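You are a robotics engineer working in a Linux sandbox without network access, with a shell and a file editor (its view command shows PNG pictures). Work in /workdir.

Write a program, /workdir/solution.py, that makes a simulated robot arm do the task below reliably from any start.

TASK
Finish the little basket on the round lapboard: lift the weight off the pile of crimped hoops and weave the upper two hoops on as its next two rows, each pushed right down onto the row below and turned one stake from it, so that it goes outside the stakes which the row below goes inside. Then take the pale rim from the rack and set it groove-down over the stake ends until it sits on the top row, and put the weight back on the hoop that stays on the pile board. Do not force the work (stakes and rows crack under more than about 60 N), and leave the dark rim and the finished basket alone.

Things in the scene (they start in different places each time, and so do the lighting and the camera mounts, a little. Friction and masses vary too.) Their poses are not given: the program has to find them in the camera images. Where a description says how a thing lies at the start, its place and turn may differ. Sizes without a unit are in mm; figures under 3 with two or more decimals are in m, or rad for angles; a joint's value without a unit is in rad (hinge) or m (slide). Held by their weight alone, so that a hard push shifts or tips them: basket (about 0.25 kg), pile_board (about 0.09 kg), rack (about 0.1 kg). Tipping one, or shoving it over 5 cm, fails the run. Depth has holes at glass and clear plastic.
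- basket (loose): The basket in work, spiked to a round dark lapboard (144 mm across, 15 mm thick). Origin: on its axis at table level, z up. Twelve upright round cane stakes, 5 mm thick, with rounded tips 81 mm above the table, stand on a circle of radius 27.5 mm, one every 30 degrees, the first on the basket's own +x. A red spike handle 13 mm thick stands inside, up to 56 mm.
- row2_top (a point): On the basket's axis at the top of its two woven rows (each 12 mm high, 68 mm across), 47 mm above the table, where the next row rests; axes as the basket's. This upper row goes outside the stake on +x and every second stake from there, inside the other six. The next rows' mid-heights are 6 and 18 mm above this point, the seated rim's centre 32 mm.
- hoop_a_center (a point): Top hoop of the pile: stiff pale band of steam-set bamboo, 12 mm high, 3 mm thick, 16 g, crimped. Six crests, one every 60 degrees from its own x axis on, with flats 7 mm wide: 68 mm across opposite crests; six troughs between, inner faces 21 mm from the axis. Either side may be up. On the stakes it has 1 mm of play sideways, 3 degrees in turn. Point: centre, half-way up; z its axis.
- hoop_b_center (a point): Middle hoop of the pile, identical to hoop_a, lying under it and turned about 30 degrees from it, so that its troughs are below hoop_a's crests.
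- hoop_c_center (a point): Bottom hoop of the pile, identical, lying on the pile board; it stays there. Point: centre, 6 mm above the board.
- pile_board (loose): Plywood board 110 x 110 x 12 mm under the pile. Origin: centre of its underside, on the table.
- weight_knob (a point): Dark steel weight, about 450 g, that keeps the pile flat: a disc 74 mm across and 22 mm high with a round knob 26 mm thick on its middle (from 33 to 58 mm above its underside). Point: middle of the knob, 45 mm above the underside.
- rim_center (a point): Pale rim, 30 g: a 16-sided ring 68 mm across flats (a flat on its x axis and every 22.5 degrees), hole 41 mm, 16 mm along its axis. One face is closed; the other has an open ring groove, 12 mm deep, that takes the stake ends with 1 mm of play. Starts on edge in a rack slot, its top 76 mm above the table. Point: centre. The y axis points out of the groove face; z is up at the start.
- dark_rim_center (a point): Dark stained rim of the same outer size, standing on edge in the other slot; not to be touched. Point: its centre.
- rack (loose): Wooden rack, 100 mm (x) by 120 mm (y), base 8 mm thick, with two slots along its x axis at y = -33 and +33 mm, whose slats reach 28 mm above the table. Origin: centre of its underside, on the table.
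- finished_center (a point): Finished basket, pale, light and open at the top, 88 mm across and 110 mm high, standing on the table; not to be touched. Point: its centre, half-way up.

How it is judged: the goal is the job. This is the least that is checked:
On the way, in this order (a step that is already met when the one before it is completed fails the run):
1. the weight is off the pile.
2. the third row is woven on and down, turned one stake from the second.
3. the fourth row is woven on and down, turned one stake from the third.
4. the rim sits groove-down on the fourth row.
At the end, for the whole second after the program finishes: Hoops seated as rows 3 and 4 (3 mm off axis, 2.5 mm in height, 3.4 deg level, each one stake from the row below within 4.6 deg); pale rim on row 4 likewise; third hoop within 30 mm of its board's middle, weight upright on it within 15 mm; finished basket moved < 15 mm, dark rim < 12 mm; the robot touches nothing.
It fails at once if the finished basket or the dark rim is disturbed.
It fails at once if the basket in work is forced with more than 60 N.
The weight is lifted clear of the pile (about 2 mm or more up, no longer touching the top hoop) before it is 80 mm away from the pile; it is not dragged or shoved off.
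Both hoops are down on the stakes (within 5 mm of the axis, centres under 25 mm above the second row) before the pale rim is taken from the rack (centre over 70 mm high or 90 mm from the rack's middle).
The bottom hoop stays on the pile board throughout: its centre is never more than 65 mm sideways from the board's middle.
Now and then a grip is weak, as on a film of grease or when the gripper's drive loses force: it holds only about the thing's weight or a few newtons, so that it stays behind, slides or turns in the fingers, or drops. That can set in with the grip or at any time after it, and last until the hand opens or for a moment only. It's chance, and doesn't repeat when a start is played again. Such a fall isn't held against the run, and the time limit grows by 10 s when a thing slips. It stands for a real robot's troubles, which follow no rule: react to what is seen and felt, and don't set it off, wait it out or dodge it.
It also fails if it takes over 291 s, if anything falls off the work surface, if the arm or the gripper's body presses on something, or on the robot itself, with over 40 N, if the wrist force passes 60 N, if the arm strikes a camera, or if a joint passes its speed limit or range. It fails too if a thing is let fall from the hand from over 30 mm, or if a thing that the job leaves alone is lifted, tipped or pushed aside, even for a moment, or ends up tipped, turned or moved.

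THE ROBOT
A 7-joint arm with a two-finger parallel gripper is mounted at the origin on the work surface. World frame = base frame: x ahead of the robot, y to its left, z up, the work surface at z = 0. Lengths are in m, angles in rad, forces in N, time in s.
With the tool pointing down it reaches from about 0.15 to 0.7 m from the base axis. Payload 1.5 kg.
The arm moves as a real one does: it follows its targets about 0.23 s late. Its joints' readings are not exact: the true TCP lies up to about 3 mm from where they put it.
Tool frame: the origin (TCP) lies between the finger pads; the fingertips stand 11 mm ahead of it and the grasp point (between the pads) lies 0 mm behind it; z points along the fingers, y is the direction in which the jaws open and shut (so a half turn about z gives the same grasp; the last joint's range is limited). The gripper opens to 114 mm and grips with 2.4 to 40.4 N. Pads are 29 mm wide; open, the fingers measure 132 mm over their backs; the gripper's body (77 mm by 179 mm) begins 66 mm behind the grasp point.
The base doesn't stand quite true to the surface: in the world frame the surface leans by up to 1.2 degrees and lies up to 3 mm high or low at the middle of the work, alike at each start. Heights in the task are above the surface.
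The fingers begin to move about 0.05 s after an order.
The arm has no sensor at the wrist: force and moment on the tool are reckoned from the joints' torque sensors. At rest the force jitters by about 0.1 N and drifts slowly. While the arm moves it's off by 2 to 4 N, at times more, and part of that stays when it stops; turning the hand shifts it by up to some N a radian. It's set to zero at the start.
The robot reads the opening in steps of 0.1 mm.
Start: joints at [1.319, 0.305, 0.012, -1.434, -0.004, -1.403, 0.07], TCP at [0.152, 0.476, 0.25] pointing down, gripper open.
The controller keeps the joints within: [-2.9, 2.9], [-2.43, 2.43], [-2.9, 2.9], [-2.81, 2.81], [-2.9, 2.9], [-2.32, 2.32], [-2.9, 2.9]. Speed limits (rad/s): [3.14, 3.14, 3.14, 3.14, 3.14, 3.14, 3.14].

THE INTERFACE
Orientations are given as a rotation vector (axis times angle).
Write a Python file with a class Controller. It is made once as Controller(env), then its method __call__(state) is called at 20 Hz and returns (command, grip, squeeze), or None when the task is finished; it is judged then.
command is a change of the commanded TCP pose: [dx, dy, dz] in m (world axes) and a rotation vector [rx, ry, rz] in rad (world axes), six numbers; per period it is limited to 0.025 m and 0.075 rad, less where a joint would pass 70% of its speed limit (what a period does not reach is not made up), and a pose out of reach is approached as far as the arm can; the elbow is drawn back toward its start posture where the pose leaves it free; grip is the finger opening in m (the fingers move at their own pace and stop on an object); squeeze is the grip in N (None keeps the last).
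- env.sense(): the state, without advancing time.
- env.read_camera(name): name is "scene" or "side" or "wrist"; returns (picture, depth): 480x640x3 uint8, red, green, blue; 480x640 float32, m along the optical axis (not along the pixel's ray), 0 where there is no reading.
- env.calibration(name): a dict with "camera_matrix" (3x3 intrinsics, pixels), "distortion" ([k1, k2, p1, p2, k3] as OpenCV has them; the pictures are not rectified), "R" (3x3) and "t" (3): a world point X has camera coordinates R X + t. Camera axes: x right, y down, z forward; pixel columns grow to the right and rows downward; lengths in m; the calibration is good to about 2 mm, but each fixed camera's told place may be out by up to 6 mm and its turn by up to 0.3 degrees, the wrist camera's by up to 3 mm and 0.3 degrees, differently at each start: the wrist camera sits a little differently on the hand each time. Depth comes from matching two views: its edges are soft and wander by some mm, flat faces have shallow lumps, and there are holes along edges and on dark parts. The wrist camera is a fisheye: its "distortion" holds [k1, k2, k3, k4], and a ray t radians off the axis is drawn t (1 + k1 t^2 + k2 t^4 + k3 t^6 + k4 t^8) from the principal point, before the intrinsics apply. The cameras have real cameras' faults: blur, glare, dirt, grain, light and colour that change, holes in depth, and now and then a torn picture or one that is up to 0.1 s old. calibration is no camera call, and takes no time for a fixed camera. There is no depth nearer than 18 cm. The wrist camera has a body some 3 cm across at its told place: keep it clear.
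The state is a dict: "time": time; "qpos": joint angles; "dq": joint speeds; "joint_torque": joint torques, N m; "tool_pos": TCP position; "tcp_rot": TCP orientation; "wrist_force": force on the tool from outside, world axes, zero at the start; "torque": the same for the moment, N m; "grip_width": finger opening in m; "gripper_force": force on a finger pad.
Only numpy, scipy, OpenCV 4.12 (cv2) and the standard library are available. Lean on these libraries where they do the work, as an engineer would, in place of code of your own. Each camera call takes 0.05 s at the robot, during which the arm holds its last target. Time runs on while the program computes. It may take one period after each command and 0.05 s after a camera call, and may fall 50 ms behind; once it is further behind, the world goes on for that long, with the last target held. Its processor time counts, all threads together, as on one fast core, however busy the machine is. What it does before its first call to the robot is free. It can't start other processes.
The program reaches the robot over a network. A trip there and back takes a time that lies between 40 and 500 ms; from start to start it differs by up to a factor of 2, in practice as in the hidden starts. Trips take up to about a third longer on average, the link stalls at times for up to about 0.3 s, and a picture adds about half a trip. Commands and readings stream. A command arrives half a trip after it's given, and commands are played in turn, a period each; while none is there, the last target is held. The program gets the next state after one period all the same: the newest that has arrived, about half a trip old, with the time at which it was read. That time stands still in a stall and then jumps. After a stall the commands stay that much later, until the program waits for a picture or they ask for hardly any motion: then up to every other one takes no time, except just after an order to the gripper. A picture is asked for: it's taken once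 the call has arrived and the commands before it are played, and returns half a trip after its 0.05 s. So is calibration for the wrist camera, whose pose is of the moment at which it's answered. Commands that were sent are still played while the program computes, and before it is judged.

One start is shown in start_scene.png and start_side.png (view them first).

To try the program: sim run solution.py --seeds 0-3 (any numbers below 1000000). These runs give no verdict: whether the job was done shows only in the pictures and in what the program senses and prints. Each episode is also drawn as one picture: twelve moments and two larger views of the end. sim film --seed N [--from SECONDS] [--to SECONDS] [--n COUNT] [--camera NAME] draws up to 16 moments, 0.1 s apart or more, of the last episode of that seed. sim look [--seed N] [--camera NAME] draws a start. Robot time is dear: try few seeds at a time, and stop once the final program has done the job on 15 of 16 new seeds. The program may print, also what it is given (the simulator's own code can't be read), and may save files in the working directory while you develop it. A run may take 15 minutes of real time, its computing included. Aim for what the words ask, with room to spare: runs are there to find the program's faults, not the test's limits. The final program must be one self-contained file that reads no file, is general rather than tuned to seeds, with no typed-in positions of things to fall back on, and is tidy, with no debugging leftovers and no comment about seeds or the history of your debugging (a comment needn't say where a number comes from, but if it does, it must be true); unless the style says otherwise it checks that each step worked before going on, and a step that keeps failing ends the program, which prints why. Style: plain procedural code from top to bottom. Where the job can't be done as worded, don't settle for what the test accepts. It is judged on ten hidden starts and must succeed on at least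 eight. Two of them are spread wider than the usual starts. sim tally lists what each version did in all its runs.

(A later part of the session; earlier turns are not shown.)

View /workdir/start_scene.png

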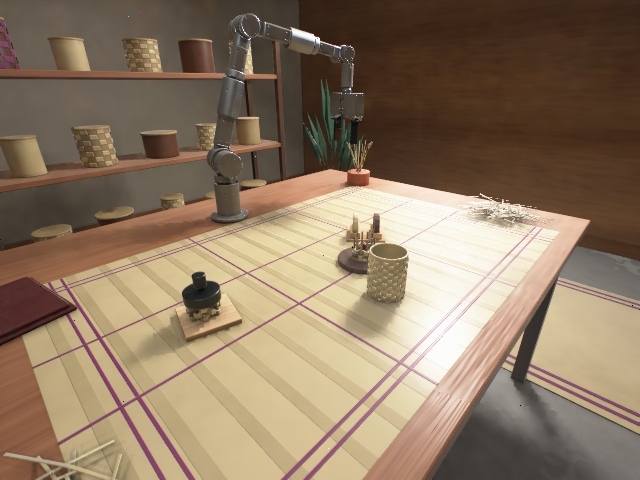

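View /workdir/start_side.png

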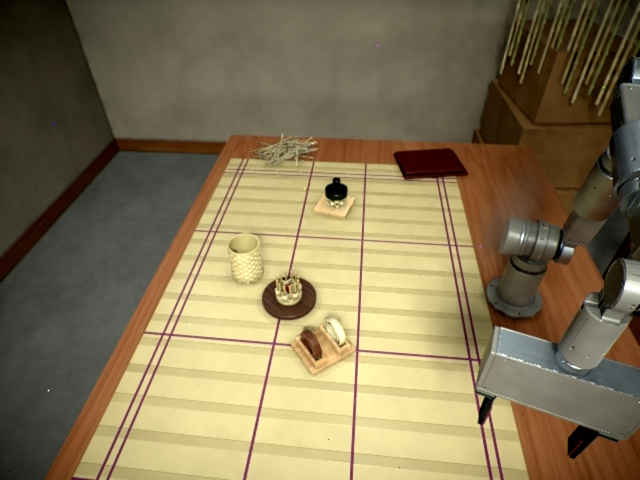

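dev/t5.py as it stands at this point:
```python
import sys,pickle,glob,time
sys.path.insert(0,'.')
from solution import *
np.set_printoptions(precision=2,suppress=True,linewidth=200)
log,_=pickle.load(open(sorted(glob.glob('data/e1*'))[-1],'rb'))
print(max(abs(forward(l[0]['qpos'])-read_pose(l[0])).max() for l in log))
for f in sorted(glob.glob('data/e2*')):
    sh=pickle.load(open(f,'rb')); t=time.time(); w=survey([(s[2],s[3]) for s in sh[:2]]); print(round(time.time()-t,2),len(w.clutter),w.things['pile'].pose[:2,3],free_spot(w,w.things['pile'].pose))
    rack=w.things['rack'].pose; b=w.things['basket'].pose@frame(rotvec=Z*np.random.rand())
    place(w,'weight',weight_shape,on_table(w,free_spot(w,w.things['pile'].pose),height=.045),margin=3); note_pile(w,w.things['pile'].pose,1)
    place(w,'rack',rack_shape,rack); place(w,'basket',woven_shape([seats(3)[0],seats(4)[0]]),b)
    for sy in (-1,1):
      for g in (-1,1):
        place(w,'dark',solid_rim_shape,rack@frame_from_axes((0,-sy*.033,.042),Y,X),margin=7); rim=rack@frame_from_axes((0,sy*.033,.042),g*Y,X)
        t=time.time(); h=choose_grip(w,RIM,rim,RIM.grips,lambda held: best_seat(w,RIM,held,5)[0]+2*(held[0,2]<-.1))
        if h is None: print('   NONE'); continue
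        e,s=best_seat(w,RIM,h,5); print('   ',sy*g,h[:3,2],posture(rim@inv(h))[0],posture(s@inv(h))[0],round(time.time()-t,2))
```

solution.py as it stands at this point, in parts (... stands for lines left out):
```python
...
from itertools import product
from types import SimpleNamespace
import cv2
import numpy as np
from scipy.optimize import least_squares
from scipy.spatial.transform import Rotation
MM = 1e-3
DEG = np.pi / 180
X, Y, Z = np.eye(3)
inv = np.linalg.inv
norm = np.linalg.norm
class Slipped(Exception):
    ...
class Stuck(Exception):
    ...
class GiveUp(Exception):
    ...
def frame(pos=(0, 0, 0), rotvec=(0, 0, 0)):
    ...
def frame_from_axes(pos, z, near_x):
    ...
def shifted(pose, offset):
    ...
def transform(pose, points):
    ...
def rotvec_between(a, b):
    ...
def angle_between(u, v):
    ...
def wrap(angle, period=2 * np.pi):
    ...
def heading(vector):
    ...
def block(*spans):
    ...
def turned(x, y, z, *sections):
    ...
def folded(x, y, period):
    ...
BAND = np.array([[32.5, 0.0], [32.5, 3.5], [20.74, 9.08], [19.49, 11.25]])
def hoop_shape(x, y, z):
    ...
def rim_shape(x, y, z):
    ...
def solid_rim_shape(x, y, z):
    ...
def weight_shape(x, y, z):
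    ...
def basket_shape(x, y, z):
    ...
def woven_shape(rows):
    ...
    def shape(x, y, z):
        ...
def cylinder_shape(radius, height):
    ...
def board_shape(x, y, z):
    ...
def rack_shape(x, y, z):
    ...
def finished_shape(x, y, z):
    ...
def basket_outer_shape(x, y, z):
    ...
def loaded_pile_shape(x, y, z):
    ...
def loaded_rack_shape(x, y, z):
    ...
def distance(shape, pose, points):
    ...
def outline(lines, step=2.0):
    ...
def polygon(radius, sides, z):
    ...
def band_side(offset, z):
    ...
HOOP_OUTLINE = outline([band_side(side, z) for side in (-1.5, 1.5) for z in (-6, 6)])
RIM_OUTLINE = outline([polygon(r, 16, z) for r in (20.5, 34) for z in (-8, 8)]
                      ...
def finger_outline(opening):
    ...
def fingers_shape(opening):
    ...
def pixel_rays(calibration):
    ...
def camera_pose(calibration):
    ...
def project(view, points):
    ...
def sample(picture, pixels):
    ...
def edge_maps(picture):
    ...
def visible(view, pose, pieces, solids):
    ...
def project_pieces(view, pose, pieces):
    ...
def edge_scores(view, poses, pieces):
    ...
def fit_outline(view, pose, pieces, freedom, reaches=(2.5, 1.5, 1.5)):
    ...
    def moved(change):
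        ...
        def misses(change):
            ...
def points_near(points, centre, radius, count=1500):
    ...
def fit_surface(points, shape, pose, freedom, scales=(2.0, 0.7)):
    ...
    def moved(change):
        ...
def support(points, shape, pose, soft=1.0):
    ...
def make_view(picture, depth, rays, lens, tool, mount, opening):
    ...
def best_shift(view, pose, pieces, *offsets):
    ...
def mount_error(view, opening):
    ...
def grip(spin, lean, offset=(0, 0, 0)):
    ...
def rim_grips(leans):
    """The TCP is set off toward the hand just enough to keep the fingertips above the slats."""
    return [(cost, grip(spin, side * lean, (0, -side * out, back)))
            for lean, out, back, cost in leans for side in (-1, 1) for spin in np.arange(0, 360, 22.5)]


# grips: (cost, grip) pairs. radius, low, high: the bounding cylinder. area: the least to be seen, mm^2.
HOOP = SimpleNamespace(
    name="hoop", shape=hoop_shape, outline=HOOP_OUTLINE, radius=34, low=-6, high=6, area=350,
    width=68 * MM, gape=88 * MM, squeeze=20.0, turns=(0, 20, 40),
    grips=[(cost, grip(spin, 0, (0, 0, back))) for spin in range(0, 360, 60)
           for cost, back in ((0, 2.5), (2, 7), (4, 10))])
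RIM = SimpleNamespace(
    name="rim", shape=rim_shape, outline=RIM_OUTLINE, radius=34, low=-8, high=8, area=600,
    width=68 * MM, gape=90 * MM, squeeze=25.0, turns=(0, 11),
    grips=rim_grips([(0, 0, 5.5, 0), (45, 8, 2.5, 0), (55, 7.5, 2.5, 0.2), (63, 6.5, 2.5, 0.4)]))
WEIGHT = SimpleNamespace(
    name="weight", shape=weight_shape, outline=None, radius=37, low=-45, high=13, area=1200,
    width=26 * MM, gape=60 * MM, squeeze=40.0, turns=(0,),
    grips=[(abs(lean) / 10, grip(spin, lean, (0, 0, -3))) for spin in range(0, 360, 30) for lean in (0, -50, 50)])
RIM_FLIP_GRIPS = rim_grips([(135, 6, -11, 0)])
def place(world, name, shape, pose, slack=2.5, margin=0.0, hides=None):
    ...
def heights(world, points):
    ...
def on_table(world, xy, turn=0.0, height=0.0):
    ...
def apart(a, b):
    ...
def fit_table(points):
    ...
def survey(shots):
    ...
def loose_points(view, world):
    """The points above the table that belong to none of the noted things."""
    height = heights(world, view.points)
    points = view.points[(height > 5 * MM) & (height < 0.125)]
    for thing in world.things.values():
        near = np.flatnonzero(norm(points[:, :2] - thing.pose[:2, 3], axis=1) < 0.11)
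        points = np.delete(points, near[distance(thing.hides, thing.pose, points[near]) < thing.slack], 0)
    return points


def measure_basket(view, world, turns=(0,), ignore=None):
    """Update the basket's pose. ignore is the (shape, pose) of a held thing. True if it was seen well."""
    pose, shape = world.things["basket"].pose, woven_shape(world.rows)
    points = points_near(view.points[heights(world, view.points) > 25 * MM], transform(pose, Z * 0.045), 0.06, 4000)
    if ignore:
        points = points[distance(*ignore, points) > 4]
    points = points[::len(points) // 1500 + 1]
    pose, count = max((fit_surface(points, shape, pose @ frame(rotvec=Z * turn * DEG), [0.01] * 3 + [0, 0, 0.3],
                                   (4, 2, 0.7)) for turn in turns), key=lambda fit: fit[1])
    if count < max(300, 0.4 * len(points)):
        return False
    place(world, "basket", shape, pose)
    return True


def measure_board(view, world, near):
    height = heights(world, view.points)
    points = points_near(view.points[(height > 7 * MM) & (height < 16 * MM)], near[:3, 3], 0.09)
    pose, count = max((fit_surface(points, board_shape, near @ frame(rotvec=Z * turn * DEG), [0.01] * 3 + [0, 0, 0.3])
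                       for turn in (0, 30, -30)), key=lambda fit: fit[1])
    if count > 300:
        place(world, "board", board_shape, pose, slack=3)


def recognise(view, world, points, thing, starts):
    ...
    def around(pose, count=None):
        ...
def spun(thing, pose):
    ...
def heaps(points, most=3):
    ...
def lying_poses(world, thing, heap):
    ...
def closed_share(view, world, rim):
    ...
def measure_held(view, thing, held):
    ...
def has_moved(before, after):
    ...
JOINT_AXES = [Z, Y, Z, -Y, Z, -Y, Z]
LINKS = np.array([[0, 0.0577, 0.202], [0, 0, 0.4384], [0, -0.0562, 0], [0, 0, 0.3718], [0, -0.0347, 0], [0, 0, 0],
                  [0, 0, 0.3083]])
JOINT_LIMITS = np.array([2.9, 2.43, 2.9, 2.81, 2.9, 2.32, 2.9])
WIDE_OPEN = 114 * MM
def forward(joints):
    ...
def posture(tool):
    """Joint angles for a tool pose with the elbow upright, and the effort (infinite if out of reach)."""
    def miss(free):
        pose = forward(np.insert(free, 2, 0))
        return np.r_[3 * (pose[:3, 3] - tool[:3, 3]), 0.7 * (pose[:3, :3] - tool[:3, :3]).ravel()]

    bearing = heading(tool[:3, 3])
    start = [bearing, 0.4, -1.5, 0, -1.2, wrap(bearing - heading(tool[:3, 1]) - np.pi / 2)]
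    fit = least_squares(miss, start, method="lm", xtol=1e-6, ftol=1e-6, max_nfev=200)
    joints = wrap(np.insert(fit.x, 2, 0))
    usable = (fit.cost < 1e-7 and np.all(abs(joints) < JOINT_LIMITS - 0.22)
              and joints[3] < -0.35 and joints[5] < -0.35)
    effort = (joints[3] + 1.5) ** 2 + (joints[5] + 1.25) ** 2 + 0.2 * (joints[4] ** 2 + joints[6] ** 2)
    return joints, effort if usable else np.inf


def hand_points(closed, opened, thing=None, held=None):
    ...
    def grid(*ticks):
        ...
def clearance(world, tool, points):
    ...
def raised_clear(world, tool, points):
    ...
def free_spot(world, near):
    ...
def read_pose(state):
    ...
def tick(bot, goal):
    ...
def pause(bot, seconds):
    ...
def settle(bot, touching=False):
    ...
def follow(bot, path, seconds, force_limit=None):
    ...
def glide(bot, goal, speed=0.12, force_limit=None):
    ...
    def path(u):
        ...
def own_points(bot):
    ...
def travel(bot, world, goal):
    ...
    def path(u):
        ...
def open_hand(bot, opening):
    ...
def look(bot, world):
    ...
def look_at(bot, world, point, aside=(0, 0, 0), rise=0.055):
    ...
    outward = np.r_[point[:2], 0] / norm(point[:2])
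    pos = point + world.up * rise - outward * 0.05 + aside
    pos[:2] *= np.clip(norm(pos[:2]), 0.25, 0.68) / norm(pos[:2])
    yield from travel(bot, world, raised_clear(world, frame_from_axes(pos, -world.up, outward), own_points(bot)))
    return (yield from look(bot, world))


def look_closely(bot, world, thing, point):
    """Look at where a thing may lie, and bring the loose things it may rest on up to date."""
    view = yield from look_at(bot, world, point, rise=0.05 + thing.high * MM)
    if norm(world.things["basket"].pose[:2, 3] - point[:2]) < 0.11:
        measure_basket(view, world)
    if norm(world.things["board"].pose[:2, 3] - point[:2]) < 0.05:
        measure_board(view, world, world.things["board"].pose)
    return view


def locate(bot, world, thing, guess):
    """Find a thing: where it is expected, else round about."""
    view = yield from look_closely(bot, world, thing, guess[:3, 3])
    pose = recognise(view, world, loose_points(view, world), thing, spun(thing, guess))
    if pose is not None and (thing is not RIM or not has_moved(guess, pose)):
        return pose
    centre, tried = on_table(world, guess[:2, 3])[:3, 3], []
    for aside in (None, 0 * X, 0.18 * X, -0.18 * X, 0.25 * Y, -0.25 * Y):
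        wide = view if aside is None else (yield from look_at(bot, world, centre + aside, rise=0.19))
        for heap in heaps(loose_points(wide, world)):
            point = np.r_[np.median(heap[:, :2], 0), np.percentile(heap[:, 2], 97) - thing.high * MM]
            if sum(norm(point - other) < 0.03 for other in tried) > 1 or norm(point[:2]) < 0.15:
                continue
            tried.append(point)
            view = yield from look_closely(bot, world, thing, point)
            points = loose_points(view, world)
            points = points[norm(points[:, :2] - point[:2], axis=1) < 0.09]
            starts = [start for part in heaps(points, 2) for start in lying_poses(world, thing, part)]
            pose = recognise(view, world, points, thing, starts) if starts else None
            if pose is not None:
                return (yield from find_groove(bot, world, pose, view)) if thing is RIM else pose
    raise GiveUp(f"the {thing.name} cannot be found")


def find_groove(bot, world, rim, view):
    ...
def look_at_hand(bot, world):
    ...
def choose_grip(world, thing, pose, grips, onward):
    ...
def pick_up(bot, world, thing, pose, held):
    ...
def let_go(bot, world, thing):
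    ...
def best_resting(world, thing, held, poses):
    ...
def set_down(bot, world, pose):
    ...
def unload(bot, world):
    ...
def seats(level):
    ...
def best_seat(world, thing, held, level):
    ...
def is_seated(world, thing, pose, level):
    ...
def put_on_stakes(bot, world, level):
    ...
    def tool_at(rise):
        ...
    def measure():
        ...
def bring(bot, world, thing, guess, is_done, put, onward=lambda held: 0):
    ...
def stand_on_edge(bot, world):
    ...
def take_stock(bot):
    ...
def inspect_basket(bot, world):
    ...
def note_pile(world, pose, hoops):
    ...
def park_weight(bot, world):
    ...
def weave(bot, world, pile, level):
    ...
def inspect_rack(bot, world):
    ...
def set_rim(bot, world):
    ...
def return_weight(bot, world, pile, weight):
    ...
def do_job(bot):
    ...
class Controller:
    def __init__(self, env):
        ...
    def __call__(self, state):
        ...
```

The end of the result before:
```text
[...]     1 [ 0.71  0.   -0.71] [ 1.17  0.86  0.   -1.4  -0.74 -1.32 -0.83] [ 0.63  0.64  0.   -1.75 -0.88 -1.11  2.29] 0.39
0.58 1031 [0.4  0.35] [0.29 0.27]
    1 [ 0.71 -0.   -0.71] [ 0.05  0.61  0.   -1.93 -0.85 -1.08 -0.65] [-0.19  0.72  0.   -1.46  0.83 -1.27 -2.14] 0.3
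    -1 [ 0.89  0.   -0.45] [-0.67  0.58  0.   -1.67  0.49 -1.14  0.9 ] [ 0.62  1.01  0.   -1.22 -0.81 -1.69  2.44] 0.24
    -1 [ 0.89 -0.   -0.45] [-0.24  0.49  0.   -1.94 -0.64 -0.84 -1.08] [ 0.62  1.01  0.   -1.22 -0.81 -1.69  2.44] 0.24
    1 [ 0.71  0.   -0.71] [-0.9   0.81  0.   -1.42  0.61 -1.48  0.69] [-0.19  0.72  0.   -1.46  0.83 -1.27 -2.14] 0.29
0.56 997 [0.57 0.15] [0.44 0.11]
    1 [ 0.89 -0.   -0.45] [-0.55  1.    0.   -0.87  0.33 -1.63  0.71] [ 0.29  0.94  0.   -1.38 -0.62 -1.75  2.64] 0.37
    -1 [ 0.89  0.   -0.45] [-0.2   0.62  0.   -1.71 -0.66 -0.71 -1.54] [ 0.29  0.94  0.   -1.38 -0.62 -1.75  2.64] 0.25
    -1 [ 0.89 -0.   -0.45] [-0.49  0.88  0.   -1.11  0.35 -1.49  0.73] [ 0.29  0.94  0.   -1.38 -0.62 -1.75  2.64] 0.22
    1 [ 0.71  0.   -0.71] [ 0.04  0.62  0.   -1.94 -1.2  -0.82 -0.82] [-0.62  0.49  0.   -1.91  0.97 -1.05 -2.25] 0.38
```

```bash
cd /workdir; python3 - <<'E'
s=open('solution.py').read()
s=s.replace("""(45, 8, 2.5, 0), (55, 7.5, 2.5, 0.2), (63, 6.5, 2.5, 0.4)]))""","""(45, 8, 2.5, 0), (55, 7.5, 2.5, 0.2), (63, 6.5, 2.5, 0.4),
                     (72, 5, 2, 0.6), (80, 4, 1, 1), (88, 2.5, 0, 1.5)]))""")
s=s.replace("joints[3] < -0.35 and","joints[3] < -0.25 and")
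s=s.replace("""0.2 * (joints[4] ** 2 + joints[6] ** 2)
""","""0.2 * (joints[4] ** 2 + joints[6] ** 2)
    effort += 4 * max(0, abs(joints[6]) - 2.3)
""")
open('solution.py','w').write(s)
E
python3 dev/t5.py | grep -c NONE; python3 dev/t5.py | sed -n '2,6p;37,41p'
cat > dev/hooks.py <<'E'


# ======== dev hooks
import pickle as _pk, time as _tm, os as _os, traceback as _tb
np.set_printoptions(precision=2,suppress=True,linewidth=200)
_D=dict(views=[],log=[],ev=[]); _B=[None]
def _now(): return _B[0].state['time']
def _p(*a): _D['ev'].append(f'{_now():6.1f} '+' '.join(str(x) for x in a))
_print=print
def print(*a): _p('##',*a); _print(f'{_now():.0f}',*a)
def _fmt(P): return 'None' if P is None else f'{P[:3,3]/MM} z{P[:3,2]} h{heading(P[:3,0])/DEG:.1f}'
_look=look
def look(bot,world):
    v=yield from _look(bot,world)
    _D['views'].append(dict(t=_now(),picture=v.picture,depth=v.depth,tool=v.tool,mount=bot.mount,opening=bot.state['grip_width'],plane=world.plane.copy(),things={k:t.pose for k,t in world.things.items()},rows=list(world.rows),marks=[],lens=v.lens)); return v
_mh=measure_held
def measure_held(view,thing,held):
    r=_mh(view,thing,held); _p(f'[{len(_D["views"])-1}] held',thing.name,_fmt(r),'share',_D.get('share')); _D['views'][-1]['marks'].append(('held',thing.name,None if r is None else view.tool@r,held)); return r
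_fo=fit_outline
def fit_outline(*a,**k):
    r=_fo(*a,**k); _D['share']=round(r[1],2); return r
_mb=measure_basket
def measure_basket(view,world,*a,**k):
    r=_mb(view,world,*a,**k); _p(f'[{len(_D["views"])-1}] basket',r,_fmt(world.things['basket'].pose),_D['fs']); return r
_fs=fit_surface
def fit_surface(p,*a,**k):
    r=_fs(p,*a,**k); _D['fs']=(round(r[1]),len(p)); return r
_rc=recognise
def recognise(view,world,points,thing,starts):
    r=_rc(view,world,points,thing,starts); _p(f'[{len(_D["views"])-1}] rec',thing.name,len(starts),_fmt(r),_D['fs'],len(points)); _D['views'][-1]['marks'].append(('rec',thing.name,r,None)); return r
_cs=closed_share
def closed_share(*a):
    r=_cs(*a); _p('closed',r); return r
_is=is_seated
def is_seated(world,thing,pose,level):
    r=_is(world,thing,pose,level); off=inv(world.things['basket'].pose@seats(level)[0])@pose
    if norm(off[:3,3])<.06: print('seat',level,r,off[:3,3]/MM,'tilt %.1f turn %.1f'%(angle_between(off[:3,2],Z)/DEG,wrap(heading(off[:3,0]),60*DEG)/DEG))
    return r
_st=settle
def settle(bot,touching=False):
    g=bot.goal; t=_now(); yield from _st(bot,touching)
    _p('   settle',int(touching),'%.1fs'%(_now()-t),(bot.state['tool_pos']-g[:3,3])/MM,'F',bot.state['wrist_force'].round(1),'q',bot.state['qpos'],'w %.1f %.0f'%(bot.state['grip_width']/MM,bot.state['gripper_force']))
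_C=Controller
class Controller(_C):
    def __call__(s,state):
        _B[0]=s.bot; _D['log'].append((dict(state),getattr(s.bot,'goal',None),s.bot.opening))
        try: r=_C.__call__(s,state)
        except Exception: _print(_tb.format_exc()); r=None
        if r is None or state['time']>288:
            n=f'/workdir/data/r_{int(_tm.time()*10)%10**7}'; _pk.dump(_D,open(n+'.pkl','wb')); open(n+'.txt','w').write('\n'.join(_D['ev'])+'\n'); _print(n,'trip %.2f'%s.bot.trip); return None
        return r
E
cat > dev/go.sh <<'E'
#!/bin/bash
cd /workdir; cat solution.py dev/hooks.py $2 > dev/dbg.py; sim run dev/dbg.py --seeds $1
E
chmod +x dev/go.sh; time dev/go.sh 1
```

```text
0
0.62 1043 [ 0.49 -0.29] [ 0.41 -0.4 ]
    1 [ 0.95 -0.   -0.31] [ 0.48  1.07  0.   -0.7  -0.08 -1.67 -0.3 ] [-0.43  0.86  0.   -1.63  0.97 -1.63 -2.59] 0.48
    -1 [-0.95  0.   -0.31] [ 0.37  0.64  0.   -1.51  0.21 -0.71 -0.55] [ 0.74  0.86  0.   -1.74 -0.87 -1.58 -0.43] 0.51
    -1 [ 0.89 -0.   -0.45] [ 0.47  1.02  0.   -0.85 -0.13 -1.72 -0.31] [-0.4   0.76  0.   -1.66  0.9  -1.52 -2.53] 0.43
    1 [ 0.71  0.   -0.71] [ 0.1   0.51  0.   -1.98  1.59 -0.47  1.04] [-0.3   0.59  0.   -1.73  0.75 -1.3  -2.36] 0.72
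0.56 1058 [0.41 0.37] [0.33 0.26]
    1 [ 0.98 -0.   -0.17] [-0.64  1.15  0.   -0.51  0.12 -1.63  0.67] [-0.61  0.94  0.   -1.62  1.35 -1.52 -2.56] 0.47
    -1 [ 0.89  0.   -0.45] [-0.45  0.77  0.   -1.4  -0.53 -0.73 -1.92] [-0.55  0.76  0.   -1.65  1.19 -1.29 -2.38] 0.56
    -1 [ 0.95 -0.   -0.31] [-0.62  1.08  0.   -0.67  0.21 -1.64  0.68] [-0.59  0.85  0.   -1.64  1.28 -1.41 -2.48] 0.62
    1 [ 0.71  0.   -0.71] [-0.28  0.69  0.   -1.79 -1.33 -0.66 -1.01] [-0.44  0.62  0.   -1.64  0.93 -1.09 -2.1 ] 0.66
seed 1: stopped at 174.20 s: the program stopped with an error, or used up its computing time (174.2 s, 13.64 s of it while the program computed)
  peaks (forces smoothed over 0.04 s; joint_speed as a share of its limit): {'wrist_N': 5.59, 'joint_speed': 0.36}
  printed:
    Traceback (most recent call last):
      File "/workdir/dev/dbg.py", line 1287, in __call__
        n=f'/workdir/data/r_{int(_tm.time()*10)%10**7}'; _pk.dump(_D,open(n+'.pkl','wb')); open(n+'.txt','w').write('\n'.join(_D['ev'])+'\n'); _print(n,'trip %.2f'%s.bot.trip); return None
                                                         ~~~~~~~~^^^^^^^^^^^^^^^^^^^^^^^^
    OSError: [Errno 27] File too large
    25 the weight is off the pile
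    56 seat 3 True [ 0.37 -0.06 -0.34] tilt 0.5 turn 0.0
    56 row 3 is seated
    83 seat 4 True [ 0.64  0.23 -0.52] tilt 0.1 turn -1.5
    83 row 4 is seated
    174 giving up: the rim cannot be found
seed 1 drawn, picture: /workdir/pics/film_20_1.png
1 run

real	3m12.053s
user	0m0.029s
sys	0m0.004s
```

View /workdir/pics/film_20_1.png

```bash
cd /workdir; ls -la data | tail -4; df -h /workdir; sim film --seed 1 --from 85 --to 125 --n 16 --camera wrist
```

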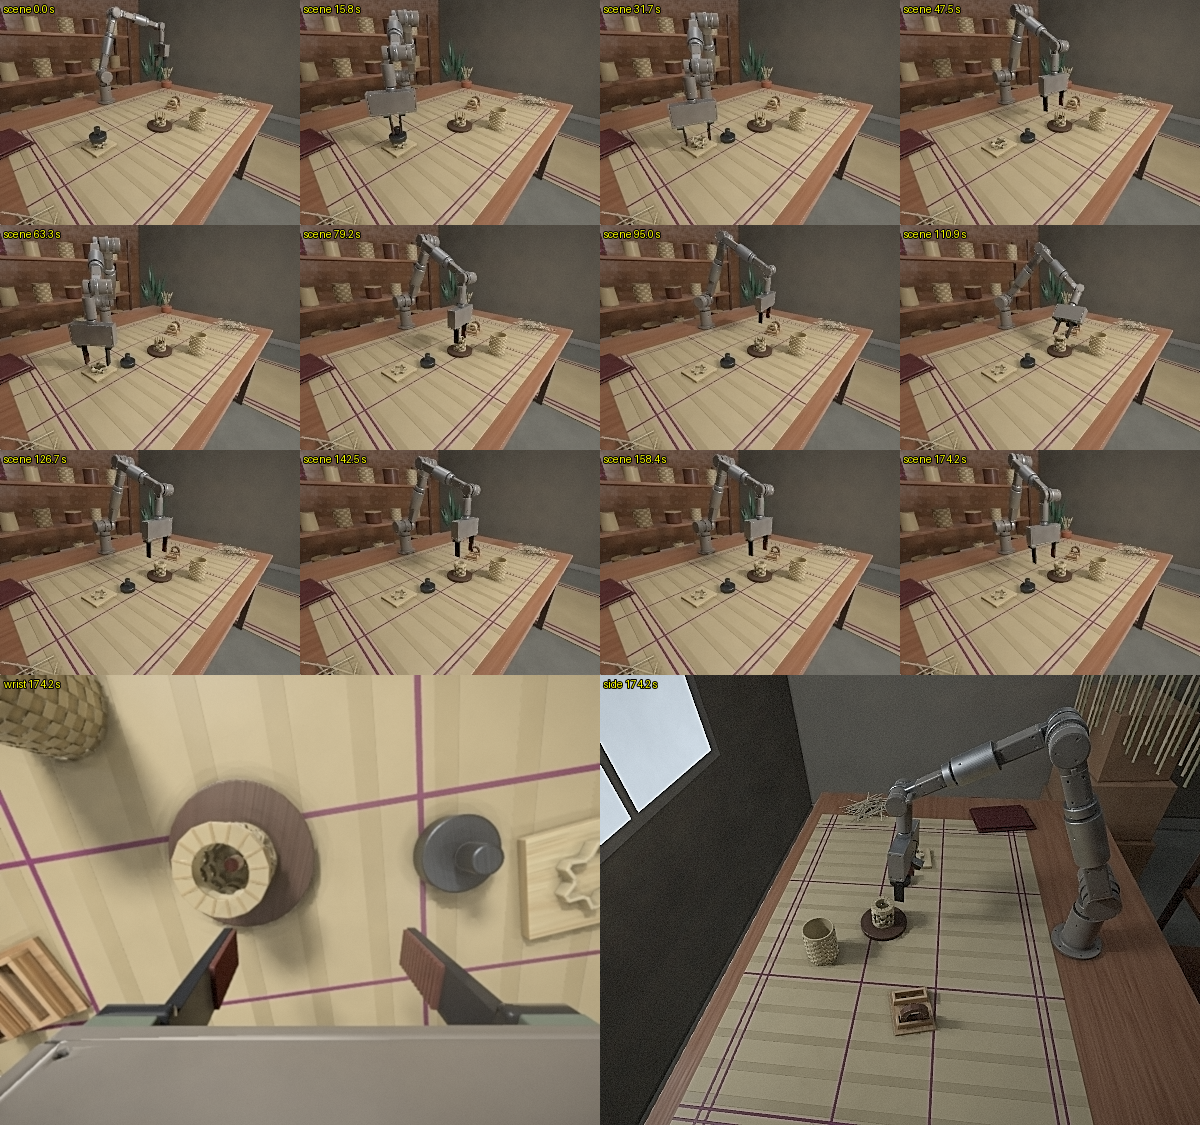

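```text
-rw-r--r-- 1 agent agent  6454421 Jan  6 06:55 e2_1799218547.275.pkl
-rw-r--r-- 1 agent agent 37251185 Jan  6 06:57 e3_1.pkl
-rw-r--r-- 1 agent agent 37209974 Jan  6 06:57 e3_5.pkl
-rw-r--r-- 1 agent agent 67108864 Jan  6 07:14 r_2196910.pkl
Filesystem      Size  Used Avail Use% Mounted on
/dev/vda        252G  2.2G   79G   3% /
picture: /workdir/pics/part_0_1.png
```

```bash
cd /workdir; rm data/r_*; python3 - <<'E'
s=open('solution.py').read()
s=s.replace('''    points = points_near(view.points[heights(world, view.points) > 25 * MM], transform(pose, Z * 0.045), 0.06, 4000)
    if ignore:
        points = points[distance(*ignore, points) > 4]
    points = points[::len(points) // 1500 + 1]
''','''    height = heights(world, view.points)
    points = points_near(view.points[height > 25 * MM], transform(pose, Z * 0.045), 0.06, 6000)
    if ignore:
        points = points[distance(*ignore, points) > 4]
    lapboard = points_near(view.points[(height > 8 * MM) & (height < 25 * MM)], pose[:3, 3], 0.078, 400)
    points = np.vstack([points[::len(points) // 1500 + 1], lapboard])
''').replace('''ignore is the (shape, pose) of a held thing.''','''ignore is the (shape, pose) of a thing in front of it.''')
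s=s.replace("if count < max(300, 0.4 * len(points)):","if count < max(500, 0.55 * len(points)):")
s=s.replace('''def look_closely(bot, world, thing, point):''','''def look_closely(bot, world, thing, point, guess=None):''').replace('''        measure_basket(view, world)
    if norm(world.things["board"]''','''        measure_basket(view, world, ignore=(rim_shape, guess) if thing is RIM and guess is not None else None)
    if norm(world.things["board"]''').replace("look_closely(bot, world, thing, guess[:3, 3])","look_closely(bot, world, thing, guess[:3, 3], guess)")
open('solution.py','w').write(s)
s=open('dev/hooks.py').read()
s=s.replace("_pk.dump(_D,open(n+'.pkl','wb'));","_os.makedirs(n); [_pk.dump(v,open(f'{n}/{i}.pkl','wb')) for i,v in enumerate(_D['views'])]; _pk.dump(_D['log'],open(n+'/log.pk','wb'));")
s=s.replace("_tm.time()*10)%10**7","_tm.time()*100)%10**7")
open('dev/hooks.py','w').write(s)
E
cat > dev/sv.py <<'E'
import sys,pickle
sys.path.insert(0,'/workdir')
from solution import *
np.set_printoptions(precision=2,suppress=True,linewidth=200)
_r=[None]
def load(run,i):
    d=pickle.load(open(f'/workdir/data/r_{run}/{i}.pkl','rb'))
    if _r[0] is None: _r[0]=pixel_rays(dict(camera_matrix=d['lens'][0],distortion=d['lens'][1]))
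    return make_view(d['picture'],d['depth'],_r[0],d['lens'],d['tool'],d['mount'],d['opening']),d
def pic(run,i,depth=False):
    v,d=load(run,i); p=v.picture[...,::-1]; S=2
    a=np.clip(p*(235/np.percentile(p,99)),0,255).astype('u1')
    if depth:
        h=np.zeros((480,640)); h[v.depth>0]=v.points[:,2]-v.points[:,:2]@d['plane'][:2]-d['plane'][2]; a=cv2.applyColorMap(np.clip(h/.11*255,0,255).astype('u1'),cv2.COLORMAP_TURBO); a[v.depth==0]=0
    a=cv2.resize(a,None,fx=S,fy=S,interpolation=cv2.INTER_CUBIC)
    def dots(P,c):
        for u in (project(v,P)+.5)*S-.5: cv2.circle(a,tuple(np.round(u).astype(int).tolist()),1,c,-1)
    for kind,name,P,_ in d['marks']:
        if P is None: continue
        th=dict(hoop=HOOP,rim=RIM,weight=WEIGHT)[name]; o=th.outline if th.outline is not None else outline([polygon(37,40,-23),polygon(13,16,13)])
        dots(transform(P,visible(v,P,o,[(th.shape,P),v.fingers]).mean(1)),(0,200,0) if kind=='held' else (255,0,0))
    B=d['things']['basket']; an=np.arange(12)*30*DEG; dots(transform(B,np.c_[27.5*np.cos(an),27.5*np.sin(an),an*0+78.5]*MM),(0,0,255))
    a=a[60:900,260:1100].copy(); a=cv2.resize(a,(640,640),interpolation=cv2.INTER_AREA); cv2.putText(a,f'{i} t={d["t"]:.0f}',(5,20),0,.7,(255,255,255),2); return a
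if __name__=='__main__':
    T=[pic(sys.argv[1],int(x.rstrip('d')),x.endswith('d')) for x in sys.argv[2:]]; T+=[T[0]*0]*(-len(T)%3)
    cv2.imwrite('/workdir/m.png',np.vstack([np.hstack(T[i:i+3]) for i in range(0,len(T),3)]))
E
time dev/go.sh 1,2,6
```

```text
seed 1: ran (173.72 s, 6.12 s of it while the program computed)
  peaks (forces smoothed over 0.04 s; joint_speed as a share of its limit): {'wrist_N': 5.86, 'joint_speed': 0.36}
  printed:
    27 the weight is off the pile
    53 seat 3 True [ 0.55  0.19 -0.24] tilt 0.5 turn -0.0
    53 row 3 is seated
    66 the grip on the hoop is poor
    80 the grip on the hoop is poor
    106 seat 4 True [ 0.27 -0.16 -0.46] tilt 0.5 turn -1.1
    106 row 4 is seated
    151 seat 5 True [ 1.75 -0.18 -0.18] tilt 0.3 turn 5.1
    151 the rim is seated
    172 the weight is back: done
    /workdir/data/r_1994848 trip 0.15
seed 2: ran (238.1 s, 12.88 s of it while the program computed)
  peaks (forces smoothed over 0.04 s; joint_speed as a share of its limit): {'wrist_N': 6.6, 'joint_speed': 0.32}
  printed:
    28 the weight is off the pile
    54 seat 3 True [-0.09  0.58 -0.22] tilt 0.3 turn -0.2
    54 row 3 is seated
    81 seat 4 True [ 0.2  -0.41 -0.48] tilt 0.7 turn -0.5
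    81 row 4 is seated
    112 the rim did not enter; lining it up again
    132 seat 5 False [ 3.38  0.61 -0.2 ] tilt 0.5 turn 10.2
    154 seat 5 False [ 2.89  0.59 -0.29] tilt 0.6 turn 8.1
    173 seat 5 False [ 2.69  0.76 -0.23] tilt 0.5 turn 24.9
    195 seat 5 False [ 2.53  0.7  -0.29] tilt 0.5 turn 3.2
    216 seat 5 True [ 1.97  0.24 -0.22] tilt 0.5 turn 5.6
    216 the rim is seated
    237 the weight is back: done
    /workdir/data/r_2004817 trip 0.17
seed 6: ran (103.91 s, 3.52 s of it while the program computed)
  peaks (forces smoothed over 0.04 s; joint_speed as a share of its limit): {'wrist_N': 6.56, 'joint_speed': 0.32}
  printed:
    32 the weight is off the pile
    61 seat 3 True [ 0.26  0.19 -0.36] tilt 0.5 turn 0.5
    61 row 3 is seated
    93 seat 4 True [ 0.13 -0.26 -0.56] tilt 0.7 turn -0.5
    93 row 4 is seated
    102 giving up: cannot tell which face of the rim has the groove
    /workdir/data/r_1986471 trip 0.25
seed 1 drawn, picture: /workdir/pics/film_23_1.png
seed 2 drawn, picture: /workdir/pics/film_23_2.png
seed 6 drawn, picture: /workdir/pics/film_23_6.png
3 run

real	5m27.442s
user	0m0.032s
sys	0m0.008s
```

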